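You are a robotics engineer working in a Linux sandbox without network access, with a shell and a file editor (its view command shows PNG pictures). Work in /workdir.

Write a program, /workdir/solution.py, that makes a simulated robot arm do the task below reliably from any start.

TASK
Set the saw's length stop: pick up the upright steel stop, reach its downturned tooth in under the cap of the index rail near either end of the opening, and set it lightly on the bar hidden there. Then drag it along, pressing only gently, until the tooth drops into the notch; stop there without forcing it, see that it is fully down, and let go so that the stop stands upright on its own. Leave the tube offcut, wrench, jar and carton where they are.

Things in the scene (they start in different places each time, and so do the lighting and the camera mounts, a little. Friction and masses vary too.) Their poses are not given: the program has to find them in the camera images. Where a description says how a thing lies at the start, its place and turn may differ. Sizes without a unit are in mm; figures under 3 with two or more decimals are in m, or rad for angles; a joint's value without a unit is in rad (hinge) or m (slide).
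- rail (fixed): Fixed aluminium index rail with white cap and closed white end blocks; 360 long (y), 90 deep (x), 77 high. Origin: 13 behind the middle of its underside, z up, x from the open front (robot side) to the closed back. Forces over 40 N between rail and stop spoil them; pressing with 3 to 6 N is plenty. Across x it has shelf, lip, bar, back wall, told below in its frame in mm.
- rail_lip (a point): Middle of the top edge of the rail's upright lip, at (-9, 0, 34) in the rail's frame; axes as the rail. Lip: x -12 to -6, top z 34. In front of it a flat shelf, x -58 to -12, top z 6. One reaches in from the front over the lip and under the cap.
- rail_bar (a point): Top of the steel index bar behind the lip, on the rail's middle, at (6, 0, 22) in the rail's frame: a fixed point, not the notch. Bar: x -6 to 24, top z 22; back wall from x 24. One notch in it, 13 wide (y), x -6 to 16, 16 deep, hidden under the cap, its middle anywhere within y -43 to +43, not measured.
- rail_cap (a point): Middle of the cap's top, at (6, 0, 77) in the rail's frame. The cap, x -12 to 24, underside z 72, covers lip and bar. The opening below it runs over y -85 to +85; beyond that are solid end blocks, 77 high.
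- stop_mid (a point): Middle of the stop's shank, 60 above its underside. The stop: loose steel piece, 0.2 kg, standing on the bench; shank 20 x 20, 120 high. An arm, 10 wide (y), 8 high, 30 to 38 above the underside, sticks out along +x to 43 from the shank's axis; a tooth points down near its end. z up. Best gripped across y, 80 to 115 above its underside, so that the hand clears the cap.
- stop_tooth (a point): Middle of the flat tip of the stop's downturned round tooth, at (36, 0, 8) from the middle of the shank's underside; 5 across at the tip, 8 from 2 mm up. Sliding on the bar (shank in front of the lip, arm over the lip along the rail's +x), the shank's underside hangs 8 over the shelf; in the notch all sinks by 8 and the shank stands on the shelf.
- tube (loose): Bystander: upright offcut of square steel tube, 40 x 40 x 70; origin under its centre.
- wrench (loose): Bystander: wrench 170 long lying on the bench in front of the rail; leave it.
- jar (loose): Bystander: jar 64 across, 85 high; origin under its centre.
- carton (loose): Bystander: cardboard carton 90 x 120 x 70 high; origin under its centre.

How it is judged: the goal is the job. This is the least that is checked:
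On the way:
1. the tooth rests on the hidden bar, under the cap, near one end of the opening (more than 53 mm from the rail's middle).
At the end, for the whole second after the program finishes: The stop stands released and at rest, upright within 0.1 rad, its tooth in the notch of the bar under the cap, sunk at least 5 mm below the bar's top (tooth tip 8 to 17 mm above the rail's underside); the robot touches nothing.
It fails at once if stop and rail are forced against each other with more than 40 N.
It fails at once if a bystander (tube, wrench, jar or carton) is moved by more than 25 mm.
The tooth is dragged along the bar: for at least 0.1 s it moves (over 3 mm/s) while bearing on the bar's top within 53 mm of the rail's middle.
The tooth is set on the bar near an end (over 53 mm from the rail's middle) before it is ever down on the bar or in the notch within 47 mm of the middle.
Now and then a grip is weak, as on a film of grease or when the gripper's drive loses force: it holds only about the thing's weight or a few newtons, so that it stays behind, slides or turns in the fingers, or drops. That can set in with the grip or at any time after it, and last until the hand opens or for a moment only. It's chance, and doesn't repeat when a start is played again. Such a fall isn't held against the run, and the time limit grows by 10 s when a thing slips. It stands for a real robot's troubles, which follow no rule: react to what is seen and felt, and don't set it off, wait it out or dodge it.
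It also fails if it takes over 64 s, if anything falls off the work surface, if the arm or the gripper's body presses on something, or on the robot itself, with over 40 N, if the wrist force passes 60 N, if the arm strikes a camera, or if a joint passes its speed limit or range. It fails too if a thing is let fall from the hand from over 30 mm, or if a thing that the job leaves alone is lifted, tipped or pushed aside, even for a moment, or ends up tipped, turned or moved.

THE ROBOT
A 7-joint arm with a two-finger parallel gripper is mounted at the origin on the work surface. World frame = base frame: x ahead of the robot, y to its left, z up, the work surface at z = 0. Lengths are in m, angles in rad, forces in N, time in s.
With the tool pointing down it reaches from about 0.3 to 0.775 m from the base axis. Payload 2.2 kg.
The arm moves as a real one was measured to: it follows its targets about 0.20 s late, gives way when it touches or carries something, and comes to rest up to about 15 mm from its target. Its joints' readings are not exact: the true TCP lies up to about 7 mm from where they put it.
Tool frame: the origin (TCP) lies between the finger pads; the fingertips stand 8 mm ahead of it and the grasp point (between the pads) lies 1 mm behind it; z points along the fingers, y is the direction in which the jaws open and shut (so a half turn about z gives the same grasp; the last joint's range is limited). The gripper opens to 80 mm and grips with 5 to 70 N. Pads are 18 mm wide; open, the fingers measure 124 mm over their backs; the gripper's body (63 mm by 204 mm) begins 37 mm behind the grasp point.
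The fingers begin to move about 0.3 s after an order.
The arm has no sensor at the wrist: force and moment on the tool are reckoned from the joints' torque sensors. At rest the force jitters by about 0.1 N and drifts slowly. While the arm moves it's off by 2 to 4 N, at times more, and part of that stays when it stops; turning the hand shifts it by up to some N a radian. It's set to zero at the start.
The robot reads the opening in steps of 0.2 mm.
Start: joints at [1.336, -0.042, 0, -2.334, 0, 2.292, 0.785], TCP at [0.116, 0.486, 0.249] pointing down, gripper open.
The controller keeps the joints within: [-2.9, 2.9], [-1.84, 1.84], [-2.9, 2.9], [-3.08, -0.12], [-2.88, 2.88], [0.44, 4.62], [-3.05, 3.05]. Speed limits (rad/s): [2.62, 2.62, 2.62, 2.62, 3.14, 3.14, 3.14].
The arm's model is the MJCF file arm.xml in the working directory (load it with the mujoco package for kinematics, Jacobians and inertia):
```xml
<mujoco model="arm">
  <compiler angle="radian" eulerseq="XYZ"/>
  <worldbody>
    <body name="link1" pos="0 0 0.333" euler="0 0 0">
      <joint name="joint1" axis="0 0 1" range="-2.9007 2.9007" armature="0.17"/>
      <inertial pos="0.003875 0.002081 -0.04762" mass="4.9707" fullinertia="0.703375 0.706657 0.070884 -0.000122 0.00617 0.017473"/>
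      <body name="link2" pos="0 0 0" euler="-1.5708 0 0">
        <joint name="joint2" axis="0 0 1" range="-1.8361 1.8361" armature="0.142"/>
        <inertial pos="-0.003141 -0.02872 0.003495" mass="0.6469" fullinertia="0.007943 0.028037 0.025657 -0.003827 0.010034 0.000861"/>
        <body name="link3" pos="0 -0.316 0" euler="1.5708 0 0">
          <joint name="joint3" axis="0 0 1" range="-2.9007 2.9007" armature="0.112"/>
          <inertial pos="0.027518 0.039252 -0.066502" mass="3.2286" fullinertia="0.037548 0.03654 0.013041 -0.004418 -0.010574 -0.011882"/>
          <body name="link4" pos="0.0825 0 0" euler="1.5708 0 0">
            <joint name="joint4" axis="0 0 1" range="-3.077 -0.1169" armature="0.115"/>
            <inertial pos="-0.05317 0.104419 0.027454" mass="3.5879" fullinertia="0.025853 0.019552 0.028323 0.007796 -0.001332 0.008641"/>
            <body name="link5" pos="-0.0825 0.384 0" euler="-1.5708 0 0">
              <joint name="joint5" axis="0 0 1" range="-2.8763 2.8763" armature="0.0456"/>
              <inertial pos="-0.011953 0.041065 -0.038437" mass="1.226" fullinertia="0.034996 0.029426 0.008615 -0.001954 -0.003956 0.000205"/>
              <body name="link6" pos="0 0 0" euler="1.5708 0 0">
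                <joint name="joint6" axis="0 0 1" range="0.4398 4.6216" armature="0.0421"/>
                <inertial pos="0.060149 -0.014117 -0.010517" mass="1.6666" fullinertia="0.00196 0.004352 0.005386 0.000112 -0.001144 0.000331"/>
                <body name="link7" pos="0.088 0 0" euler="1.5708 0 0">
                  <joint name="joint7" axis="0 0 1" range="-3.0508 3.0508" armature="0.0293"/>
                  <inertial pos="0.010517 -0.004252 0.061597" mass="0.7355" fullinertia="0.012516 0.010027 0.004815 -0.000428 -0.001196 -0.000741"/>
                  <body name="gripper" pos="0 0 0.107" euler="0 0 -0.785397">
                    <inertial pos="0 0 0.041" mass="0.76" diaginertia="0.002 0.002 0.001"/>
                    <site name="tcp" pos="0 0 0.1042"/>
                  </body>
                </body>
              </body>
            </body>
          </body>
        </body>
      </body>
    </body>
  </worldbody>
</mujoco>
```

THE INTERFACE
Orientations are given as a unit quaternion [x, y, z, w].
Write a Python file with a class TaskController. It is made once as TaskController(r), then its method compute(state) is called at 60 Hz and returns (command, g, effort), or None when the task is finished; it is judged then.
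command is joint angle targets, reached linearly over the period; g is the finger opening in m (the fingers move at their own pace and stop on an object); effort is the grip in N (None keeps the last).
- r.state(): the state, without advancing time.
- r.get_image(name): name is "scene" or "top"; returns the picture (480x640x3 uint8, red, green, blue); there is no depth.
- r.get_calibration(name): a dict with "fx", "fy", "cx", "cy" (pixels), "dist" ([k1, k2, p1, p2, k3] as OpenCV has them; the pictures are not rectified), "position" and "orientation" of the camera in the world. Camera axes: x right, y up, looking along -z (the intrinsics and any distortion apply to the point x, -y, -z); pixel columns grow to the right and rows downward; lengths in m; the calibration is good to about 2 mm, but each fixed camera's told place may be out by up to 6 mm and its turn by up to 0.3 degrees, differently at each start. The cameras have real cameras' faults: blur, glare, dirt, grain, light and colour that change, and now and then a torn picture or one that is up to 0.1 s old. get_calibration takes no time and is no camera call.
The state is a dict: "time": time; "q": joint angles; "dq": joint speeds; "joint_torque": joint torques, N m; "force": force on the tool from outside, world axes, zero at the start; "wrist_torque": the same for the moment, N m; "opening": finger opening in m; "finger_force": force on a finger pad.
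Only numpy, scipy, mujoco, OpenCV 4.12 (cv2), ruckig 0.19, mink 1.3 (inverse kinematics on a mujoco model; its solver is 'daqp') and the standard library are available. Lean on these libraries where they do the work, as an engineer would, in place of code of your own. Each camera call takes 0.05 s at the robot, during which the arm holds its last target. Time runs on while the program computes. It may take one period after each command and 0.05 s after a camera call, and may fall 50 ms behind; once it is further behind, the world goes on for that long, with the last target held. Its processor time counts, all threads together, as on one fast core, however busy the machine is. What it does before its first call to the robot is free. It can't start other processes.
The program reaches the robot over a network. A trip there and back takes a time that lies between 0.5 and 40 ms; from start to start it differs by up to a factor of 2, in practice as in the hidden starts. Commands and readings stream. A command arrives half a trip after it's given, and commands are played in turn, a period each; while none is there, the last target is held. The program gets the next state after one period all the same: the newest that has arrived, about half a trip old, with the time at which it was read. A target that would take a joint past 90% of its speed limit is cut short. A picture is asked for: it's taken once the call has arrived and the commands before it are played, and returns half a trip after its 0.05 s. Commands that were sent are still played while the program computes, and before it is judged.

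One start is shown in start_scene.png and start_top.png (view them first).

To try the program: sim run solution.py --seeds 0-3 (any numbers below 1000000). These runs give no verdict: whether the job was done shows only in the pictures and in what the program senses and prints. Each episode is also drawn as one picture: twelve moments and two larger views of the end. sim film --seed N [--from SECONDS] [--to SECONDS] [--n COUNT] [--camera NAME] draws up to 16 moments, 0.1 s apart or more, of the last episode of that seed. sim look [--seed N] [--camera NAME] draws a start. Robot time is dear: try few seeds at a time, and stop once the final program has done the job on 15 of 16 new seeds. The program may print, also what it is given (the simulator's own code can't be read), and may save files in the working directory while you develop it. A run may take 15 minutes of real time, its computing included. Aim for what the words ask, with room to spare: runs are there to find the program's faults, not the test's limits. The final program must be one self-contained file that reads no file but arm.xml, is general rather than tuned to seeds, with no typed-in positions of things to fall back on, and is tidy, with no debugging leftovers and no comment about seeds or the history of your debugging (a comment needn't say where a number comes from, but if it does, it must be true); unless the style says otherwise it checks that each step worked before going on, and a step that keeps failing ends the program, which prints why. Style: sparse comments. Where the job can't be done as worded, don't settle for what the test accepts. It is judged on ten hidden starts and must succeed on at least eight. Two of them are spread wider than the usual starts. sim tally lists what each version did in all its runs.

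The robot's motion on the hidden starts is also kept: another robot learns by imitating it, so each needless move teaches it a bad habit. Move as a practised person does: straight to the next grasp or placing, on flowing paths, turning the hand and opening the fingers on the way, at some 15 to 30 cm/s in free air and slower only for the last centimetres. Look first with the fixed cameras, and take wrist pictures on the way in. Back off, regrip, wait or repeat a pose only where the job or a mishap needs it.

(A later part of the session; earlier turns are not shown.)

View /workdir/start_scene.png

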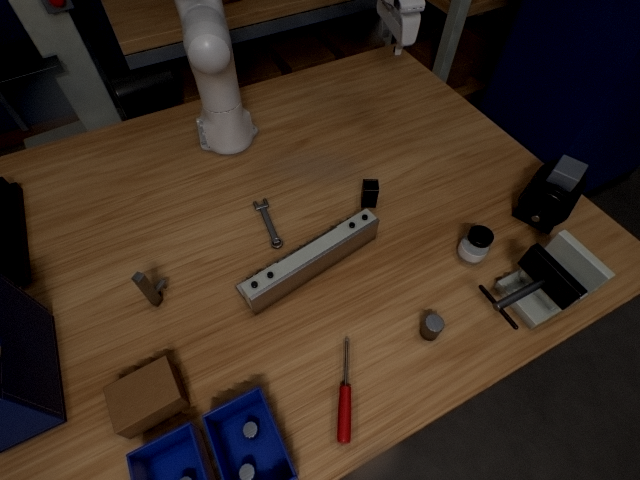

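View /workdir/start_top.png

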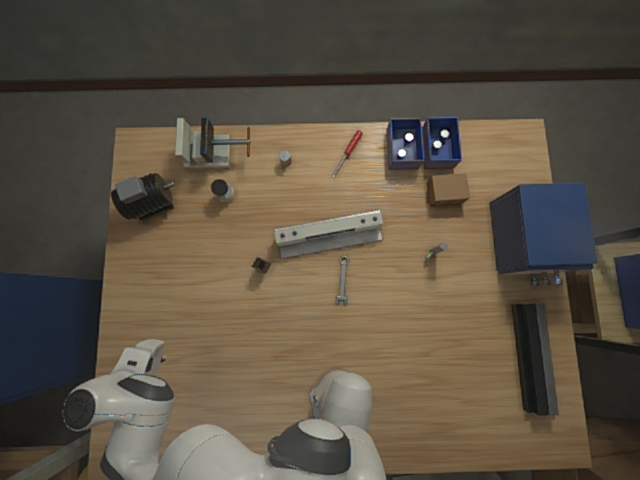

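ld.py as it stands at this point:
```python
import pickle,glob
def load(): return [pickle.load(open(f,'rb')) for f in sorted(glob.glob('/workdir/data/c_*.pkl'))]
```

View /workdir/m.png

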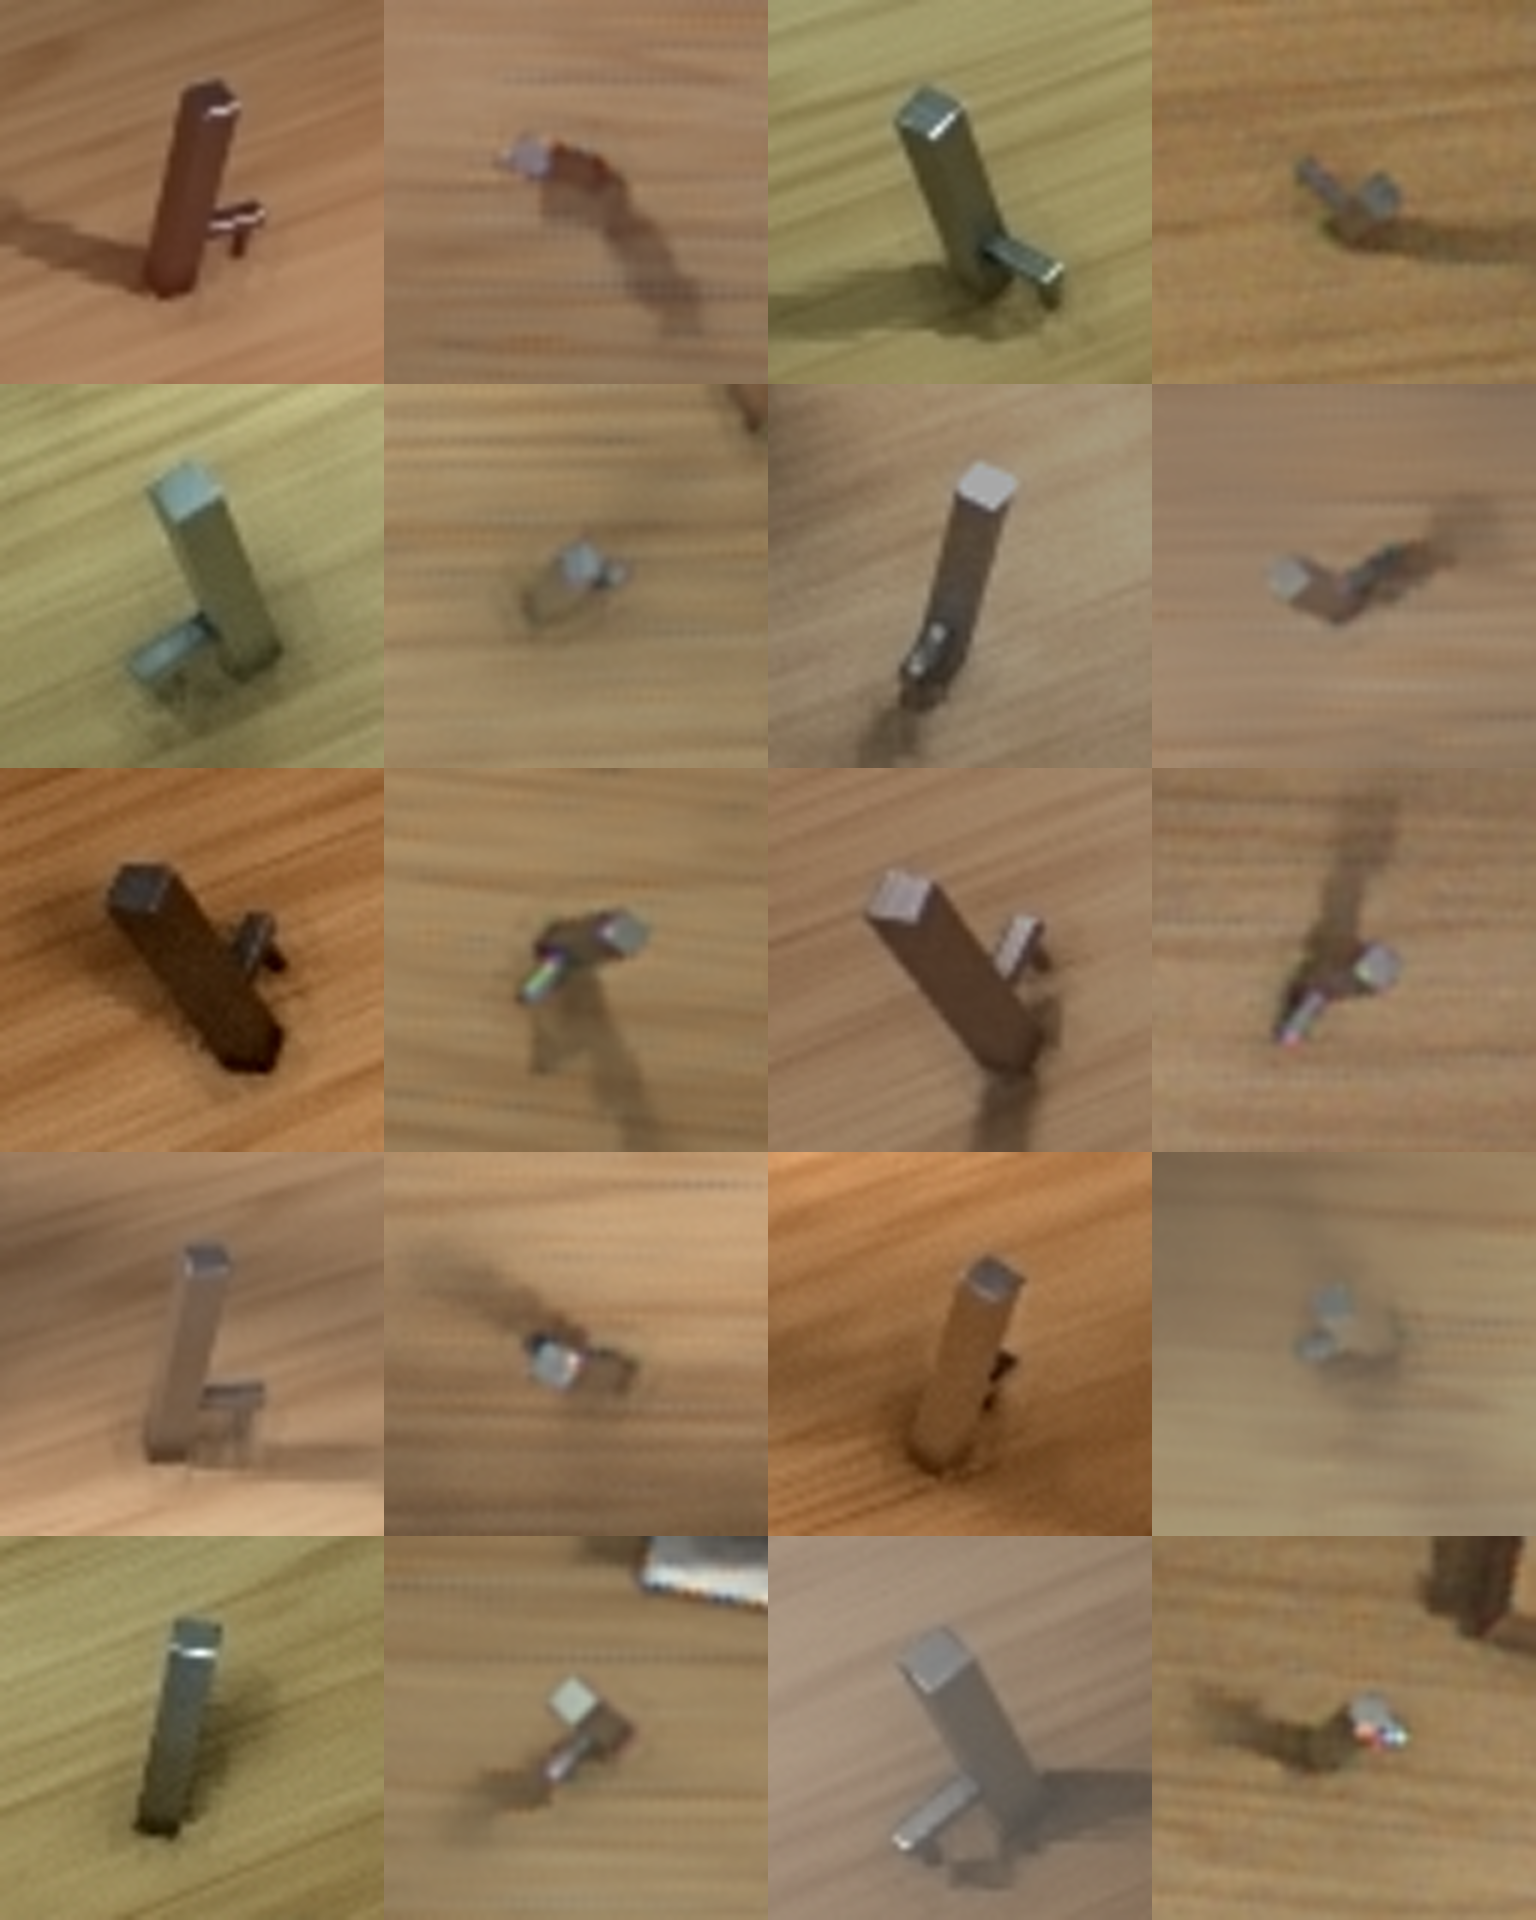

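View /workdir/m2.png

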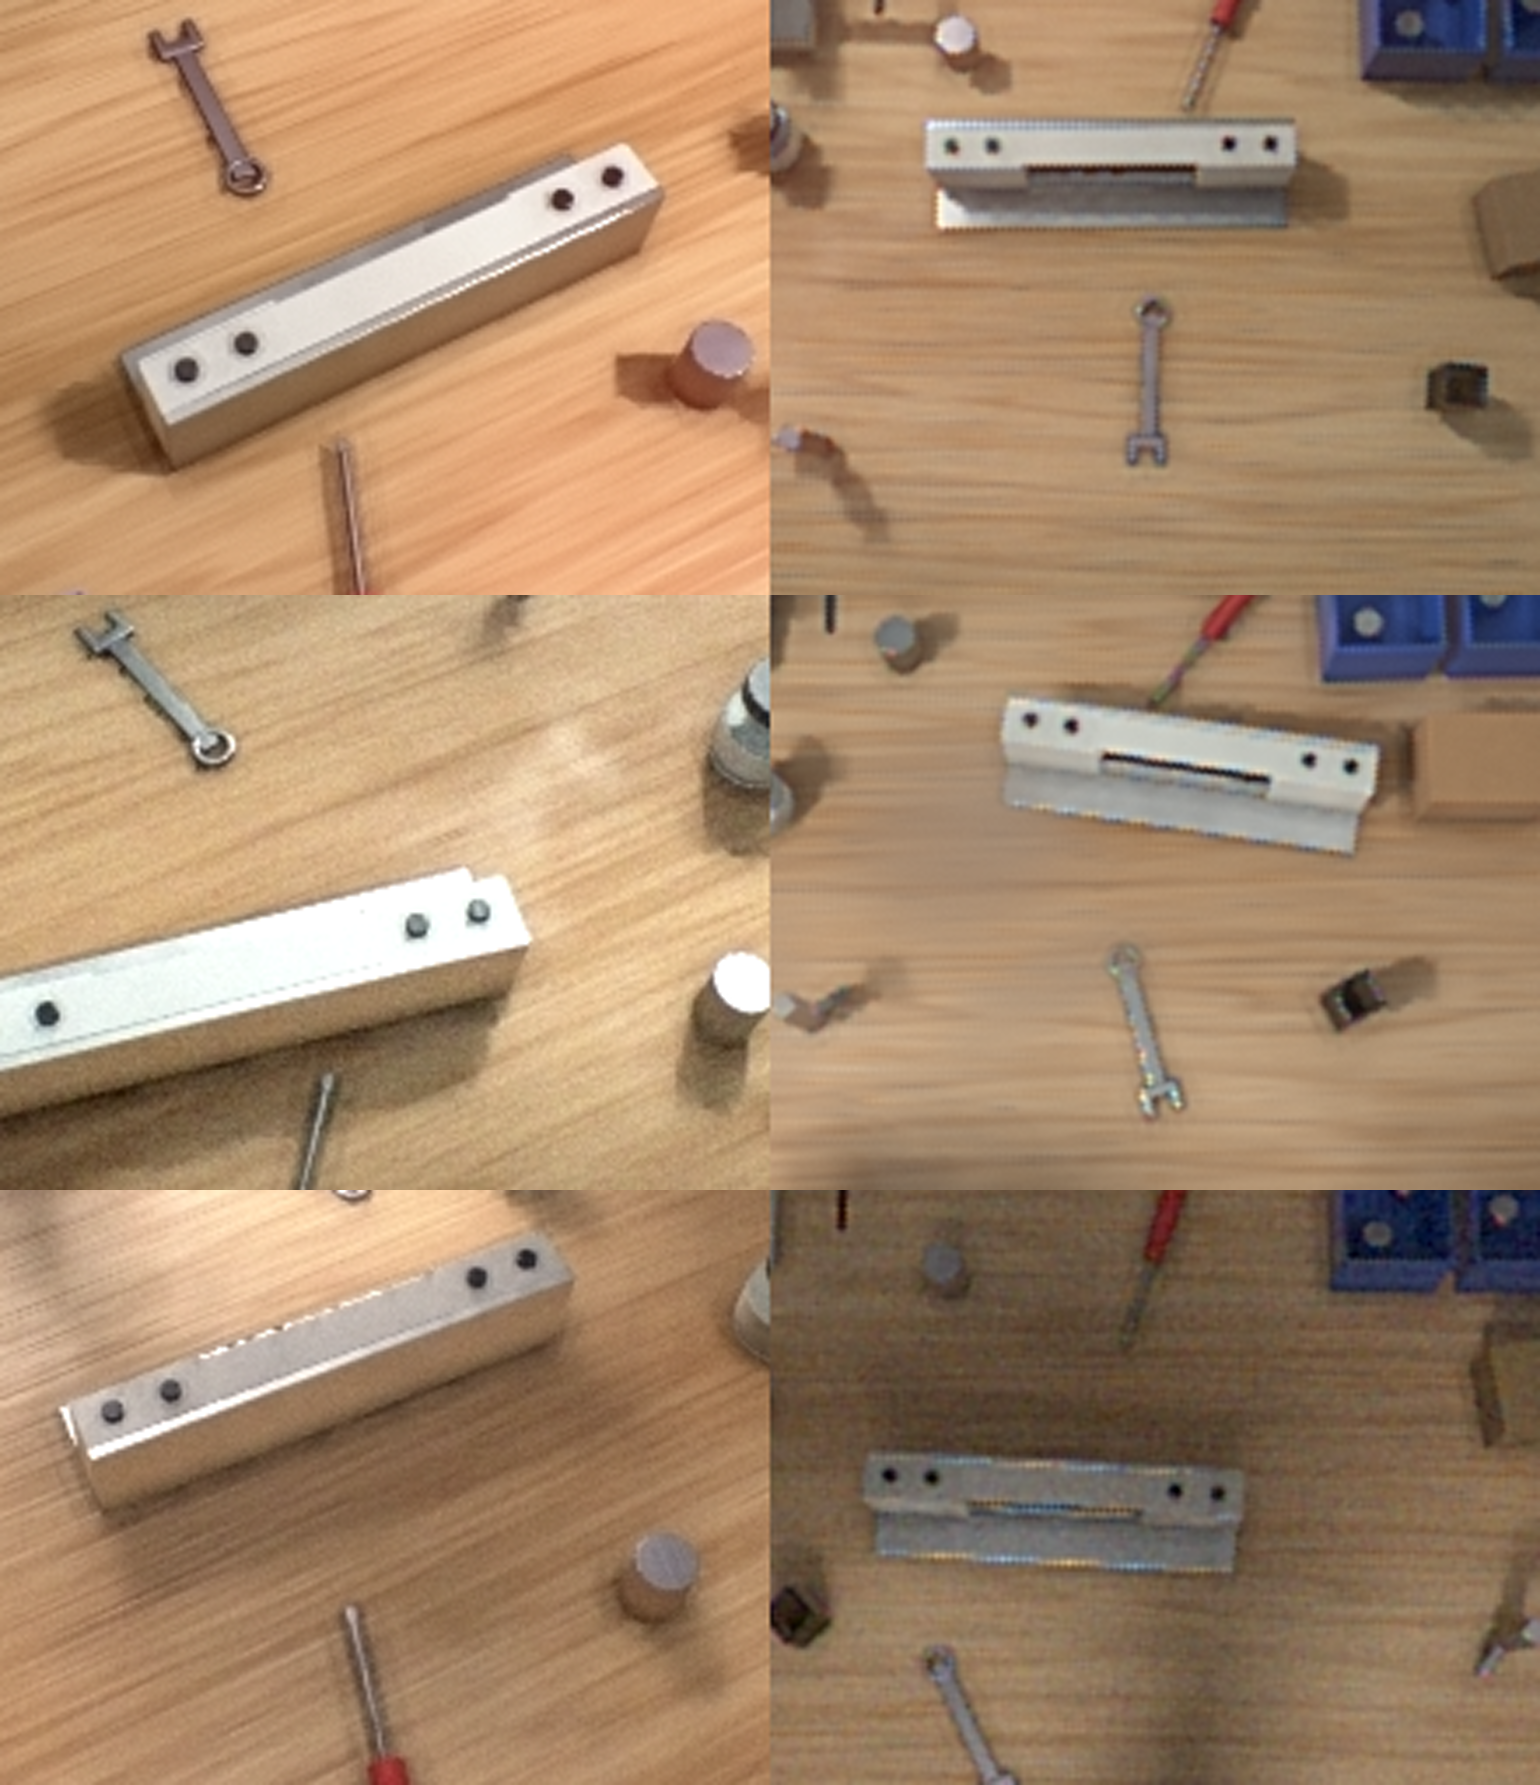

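```bash
cd /workdir; cat > t1.py <<'E'
from ld import *
import cv2,numpy as np
from scipy.spatial.transform import Rotation as Rot
D=load()
def proj(c,P):
    q=(P-c['position'])@Rot.from_quat(c['orientation']).as_matrix()
    return np.stack([c['cx']+c['fx']*q[...,0]/-q[...,2],c['cy']+c['fy']*q[...,1]/q[...,2]],-1).astype(np.float32)
def ortho(d,n,z,xs,ys):
    X,Y=np.meshgrid(xs,ys,indexing='ij');uv=proj(d['cal'][n],np.stack([X,Y,X*0+z],-1))
    return cv2.remap(np.median(d['im'][n],0).astype(np.float32),uv,None,cv2.INTER_CUBIC)
if __name__=='__main__':
  xs=np.arange(.42,.78,.001);ys=np.arange(-.32,.32,.001)
  rows=[]
  for k in range(8):
    rows.append(np.hstack([ortho(D[k],n,.077,xs,ys) for n in('scene','top')]))
  cv2.imwrite('m.png',np.vstack(rows[:4])[...,::-1])
  for k in range(12):
   for n in('scene','top'):
    o=ortho(D[k],n,.077,xs,ys); L=np.log(o[...,2].clip(0)+8)
    cl=cv2.morphologyEx(cv2.GaussianBlur(L,(0,0),2),cv2.MORPH_CLOSE,cv2.getStructuringElement(2,(25,25)))
    r=(cl-cv2.GaussianBlur(L,(0,0),3))*np.exp(cl)
    ps=[]
    for i in range(4):
        a,b=np.unravel_index(r.argmax(),r.shape);ps.append((round(ys[b]*1e3),round(xs[a]*1e3)));r[max(a-15,0):a+15,max(b-15,0):b+15]=0
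    ps=np.array(sorted(ps));print(k,n,np.linalg.norm(np.diff(ps,axis=0),axis=1).round(),ps.mean(0))
E
python3 t1.py
```

View /workdir/m.png

```text
0 scene [ 40. 231.  40.] [ 53.5 659. ]
0 top [ 41. 230.  39.] [ 49.5  661.75]
1 scene [ 40. 230.  39.] [-15.75 702.25]
1 top [ 39. 232.  40.] [-19.25 713.75]
2 scene [ 40. 229.  41.] [108.25 687.  ]
2 top [ 39. 230.  41.] [119.75 679.75]
3 scene [ 39. 230.  41.] [-61.75 664.  ]
3 top [ 41. 230.  40.] [-60.75 674.75]
4 scene [ 40. 232.  40.] [121.5 643.5]
4 top [ 57. 136.  88.] [129.75 634.75]
5 scene [ 41. 231.  40.] [ 75.25 538.  ]
5 top [ 41. 231.  40.] [ 72.25 535.5 ]
6 scene [ 40. 230.  40.] [ -8.   585.75]
6 top [ 39. 231.  39.] [-10. 585.]
7 scene [ 40. 228.  39.] [-18.75 592.  ]
7 top [ 40. 229.  40.] [-17. 591.]
8 scene [ 40. 229. 146.] [ 96.25 525.  ]
8 top [ 40. 231.  40.] [ 87.   565.75]
9 scene [ 39. 228.  40.] [101.75 636.  ]
9 top [125. 151.  40.] [120.75 624.  ]
10 scene [ 39. 229.  40.] [-34.25 583.5 ]
10 top [ 39. 231.  39.] [-38.5 580. ]
11 scene [ 39. 230.  39.] [-119.5   578.75]
11 top [ 41. 230.  41.] [-117.5   574.75]
[ WARN:0@1.427] global loadsave.cpp:1063 imwrite_ Unsupported depth image for selected encoder is fallbacked to CV_8U.
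```

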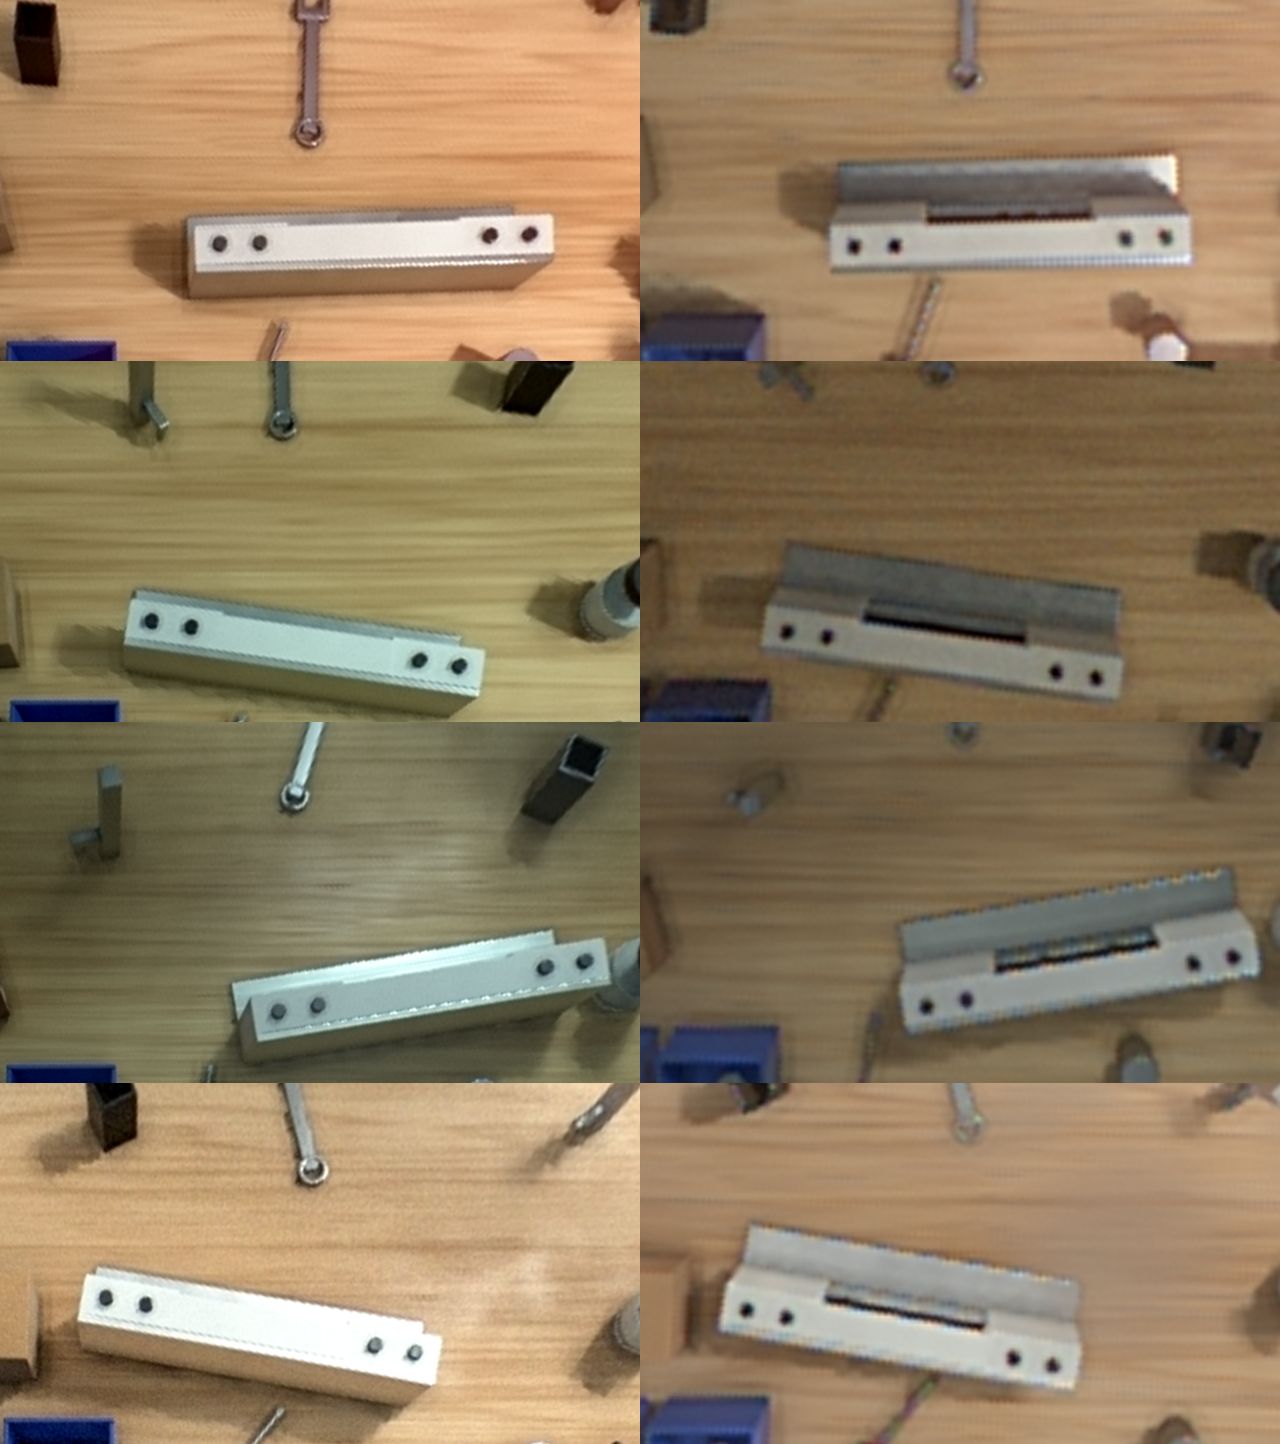

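```bash
cd /workdir; cat > vis.py <<'E'
import cv2
import numpy as np
from scipy.optimize import minimize
from scipy.spatial.transform import Rotation

cv2.setNumThreads(1)
MM = 1e-3
BOLTS = np.array([[4, y, 78] for y in (-155, -115, 115, 155)]) * MM


def rot_z(a):
    c, s = np.cos(a), np.sin(a)
    return np.array([[c, -s, 0], [s, c, 0], [0, 0, 1]])


def blur(img, sigma):
    return cv2.GaussianBlur(img, (0, 0), sigma)


class View:
    """A picture in log colour, with the calibration to look up world points in it."""

    def __init__(self, cal, pictures):
        self.cal = cal
        self.pos = np.array(cal["position"], float)
        self.rot = Rotation.from_quat(cal["orientation"]).as_matrix()
        if len(pictures) == 3:
            a, b, c = pictures
            img = np.maximum(np.minimum(a, b), np.minimum(np.maximum(a, b), c))
        else:
            img = pictures[0]
        img = img.astype(np.float32)
        self.log = np.log(img + np.float32(0.1 * img[::8, ::8].mean() + 2))

    def pixel(self, p):
        q = (p - self.pos) @ self.rot
        c = self.cal
        return np.stack([c["cx"] - c["fx"] * q[..., 0] / q[..., 2],
                         c["cy"] + c["fy"] * q[..., 1] / q[..., 2]], -1)

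    def sample(self, img, p):
        return lookup(img, self.pixel(p))


def lookup(img, uv):
    flat = uv.reshape(-1, uv.shape[-2], 2).astype(np.float32)
    out = cv2.remap(img, flat, None, cv2.INTER_LINEAR, borderMode=cv2.BORDER_REPLICATE)
    return out.reshape(uv.shape[:-1] + img.shape[2:])


def grid(x0, x1, y0, y1, z, step):
    x, y = np.meshgrid(np.arange(x0, x1, step), np.arange(y0, y1, step), indexing="ij")
    return np.stack([x, y, np.full_like(x, z)], -1)


def shifted(img, d):
    m = np.float32([[1, 0, -d[1]], [0, 1, -d[0]]])
    return cv2.warpAffine(img, m, img.shape[::-1], flags=cv2.INTER_NEAREST)


def find_rail(views):
    """The rail's (x, y, yaw) as each view has it, from the four dark bolts in its white cap."""
    step = 3 * MM
    cells = grid(0.3, 0.9, -0.55, 0.55, BOLTS[0, 2], step)
    spots, whites = [], []
    for v in views:
        o = v.sample(v.log, cells)
        lum = blur(o.mean(2), 0.9)
        spot = cv2.morphologyEx(lum, cv2.MORPH_BLACKHAT, cv2.getStructuringElement(cv2.MORPH_ELLIPSE, (9, 9)))
        spots.append(np.sqrt(np.clip(spot, 0, 0.6)))
        blue = blur(o[..., 2], 1.5)
        whites.append(np.clip(blue - cv2.blur(blue, (61, 61)), -0.3, 0.3))
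    slack = np.ones((7, 7), np.uint8)
    best = (-np.inf,)
    for yaw in np.radians(np.arange(-50, 51, 1.5)):
        along = rot_z(yaw)[:2, 1] / step
        maps = [sum(shifted(s, along * y) for y in BOLTS[:, 1])
                + sum(shifted(w, along * y) for y in (-0.135, -0.06, 0, 0.06, 0.135))
                for s, w in zip(spots, whites)]
        both = sum(cv2.dilate(m, slack) for m in maps)
        if both.max() > best[0]:
            best = (both.max(), yaw, np.unravel_index(both.argmax(), both.shape), maps)
    score, yaw, (i, j), maps = best
    ring = np.array([[np.cos(a), np.sin(a), 0] for a in np.arange(12) * np.pi / 6])
    probe = (BOLTS - [BOLTS[0, 0], 0, 0])[:, None] + np.vstack([2 * MM * ring, 13 * MM * ring])
    poses, contrast = [], []
    for v, m in zip(views, maps):
        lum = blur(v.log.mean(2), 0.8)
        win = (slice(max(i - 5, 0), i + 6), slice(max(j - 5, 0), j + 6))
        start = np.append(cells[win].reshape(-1, 3)[m[win].argmax(), :2] / MM, yaw * 150)

        def brightness(u):
            s = v.sample(lum, probe @ rot_z(u[2] / 150).T + [u[0] * MM, u[1] * MM, 0])
            return s[:, :12].mean() - s[:, 12:].mean()

        fit = minimize(brightness, start, method="Nelder-Mead",
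                       options=dict(initial_simplex=start + np.vstack([np.zeros(3), 2 * np.eye(3)]), xatol=0.1))
        a = fit.x[2] / 150
        poses.append(np.append(fit.x[:2] * MM - BOLTS[0, 0] * rot_z(a)[:2, 0], a))
        contrast.append(-fit.fun)
    return np.array(poses), score, contrast
E
cat > t2.py <<'E'
from ld import *
from vis import *
import time
D=load();acc=[0,0];P=[]
for k,d in enumerate(D):
    t=time.process_time()
    V=[View(d['cal'][n],d['im'][n]) for n in('scene','top')]
    p,s,c=find_rail(V);P.append(p)
    print(k,(p.mean(0)*[1e3,1e3,57.3]).round(1),((p[0]-p[1])*[1e3,1e3,57.3]).round(1),round(s,2),np.round(c,2),round(time.process_time()-t,2))
    for i in(0,1):
        g=grid(-.1,.08,-.2,.2,.077,.00025)@rot_z(p[i,2]).T+[p[i,0],p[i,1],0]
        o=V[i].sample(V[i].log,g);acc[i]=acc[i]+o-o.mean((0,1))
P=np.array(P);dd=P[:,0]-P[:,1];print(dd.mean(0),dd.std(0))
im=(np.exp(np.vstack(acc)/len(D))*110).clip(0,255).astype(np.uint8)[...,::-1].copy()
for o in(0,720):
  for x in(-12,24,32): cv2.line(im,(0,o+(x+100)*4),(60,o+(x+100)*4),(0,0,255));cv2.line(im,(780,o+(x+100)*4),(820,o+(x+100)*4),(0,0,255))
cv2.imwrite('m.png',im)
E
python3 t2.py
```

View /workdir/m.png

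```text
0 [656.7  51.1   2. ] [-1.7  3.8  0.2] 9.2 [1.13 0.92] 0.19
1 [704.4 -17.1  -8.4] [-9.6  2.5  0.2] 9.2 [1.41 1.25] 0.17
2 [679.7 113.1   9.3] [  7.9 -11.2   0.4] 9.2 [0.85 0.95] 0.21
3 [665.5 -60.5 -10.5] [-10.3  -1.2  -0.5] 9.2 [0.95 1.02] 0.19
4 [641.  119.5  -5.5] [-1.3  3.8 -0.1] 9.2 [1.93 0.75] 0.18
5 [533.   73.8  -2.1] [3.3 2.6 0.6] 9.08 [0.9  1.13] 0.19
6 [581.6  -8.5  -8.4] [1.2 2.3 1.2] 9.2 [1.16 0.94] 0.19
7 [588.2 -17.4  -4.7] [ 2.  -2.2  0.1] 9.2 [1.57 1.15] 0.18
8 [556.6  86.5   5.6] [-9.5 -0.2  0. ] 9.2 [1.06 1.01] 0.19
9 [630.4 101.    5.8] [4.8 0.6 0.1] 9.16 [1.48 1.03] 0.18
10 [578.  -36.1  -7.9] [ 4.5  4.2 -0.2] 9.2 [0.95 1.  ] 0.18
11 [ 573.  -117.9   -9.3] [ 5.6 -2.6  0.6] 9.19 [1.41 0.71] 0.2
12 [544.3 108.7  -6.8] [ 2.7 -3.9  0.1] 9.2 [1.13 1.08] 0.18
13 [656.2  34.6   7.5] [-1.9 -0.8  0. ] 9.2 [1.86 0.84] 0.19
14 [595.2 -24.2  -5. ] [-6.8 -2.2 -0.2] 9.2 [1.08 0.92] 0.22
15 [546.7  60.2  -9.2] [-0.5 -2.1  0.2] 9.2 [2.09 0.83] 0.2
16 [532.8  40.9  -3.3] [ 7.1  8.8 -0.1] 9.2 [0.93 1.1 ] 0.17
17 [ 663.5 -119.    -2.8] [11.4 -6.4  0. ] 9.2 [1.13 1.28] 0.17
18 [547.8 -29.   -8.9] [-9.6 -2.6 -0.3] 9.19 [1.27 0.81] 0.17
19 [680.9  69.2  -8.5] [ 4.9 -1.4  0.6] 9.2 [1.51 0.98] 0.18
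20 [557.3  68.2   0.6] [1.4 1.7 0.2] 9.2 [2.19 0.92] 0.18
21 [675.6  25.5   3.2] [-4.2  5.3 -0. ] 9.2 [1.11 0.88] 0.18
22 [670.8 -11.6  -8.3] [-8.8 -3.5  0. ] 8.93 [0.56 0.76] 0.17
23 [645.1  69.7  -8.2] [-4.1  8.   0.4] 9.15 [1.98 0.67] 0.18
24 [ 5.672e+02 -7.550e+01  3.000e-01] [ 6.2 -7.9  0.3] 9.2 [1.62 1.31] 0.18
25 [603.9  53.4  -3.5] [-1.9  5.2 -0.4] 9.2 [1.39 0.85] 0.18
26 [674.8 -25.9  -2.8] [ 4.1 -4.6 -0. ] 9.2 [1.96 0.74] 0.2
27 [528.   48.7   4.8] [10.3  3.4  1.3] 9.17 [1.34 0.93] 0.18
28 [623.   32.8  -4.7] [ 7.1 -5.  -0.2] 9.2 [0.9  0.94] 0.18
29 [650.1  36.8   2. ] [ 7.2  2.9 -0.3] 9.2 [1.4  1.13] 0.18
30 [689.   55.6  -9.6] [ 0.6 -0.6 -0.2] 9.2 [1.62 1.01] 0.17
31 [ 6.410e+02 -1.492e+02 -2.000e-01] [-9.  -1.1  0.9] 9.2 [1.05 1.  ] 0.17
32 [655.1 -50.5  -3.7] [-3.4 -9.8  0.1] 9.2 [0.94 1.01] 0.18
33 [559.6 120.   -5.1] [ 2.2 -2.2  0.2] 9.2 [0.78 1.12] 0.17
34 [660.1 -63.8   3.1] [-0.1  3.9  0.2] 9.2 [1.93 0.94] 0.18
35 [643.6 -97.    9.4] [ 0.9 -5.9  0.4] 9.13 [0.75 1.04] 0.18
36 [553.    7.7  -2.1] [-0.4  6.6 -0.3] 9.2 [1.43 0.73] 0.17
37 [630.5  77.    3.8] [ 3.7  0.8 -0.8] 9.19 [1.85 0.98] 0.26
38 [634.3  70.    2.7] [-7.2 -7.9 -0. ] 9.2 [1.15 1.01] 0.19
39 [687.3 -59.3  -4.1] [ 3.4  4.3 -0.1] 8.44 [1.6  0.56] 0.18
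[ 0.00030844 -0.00036021  0.00207481] [0.00581532 0.00471635 0.00728155]
```

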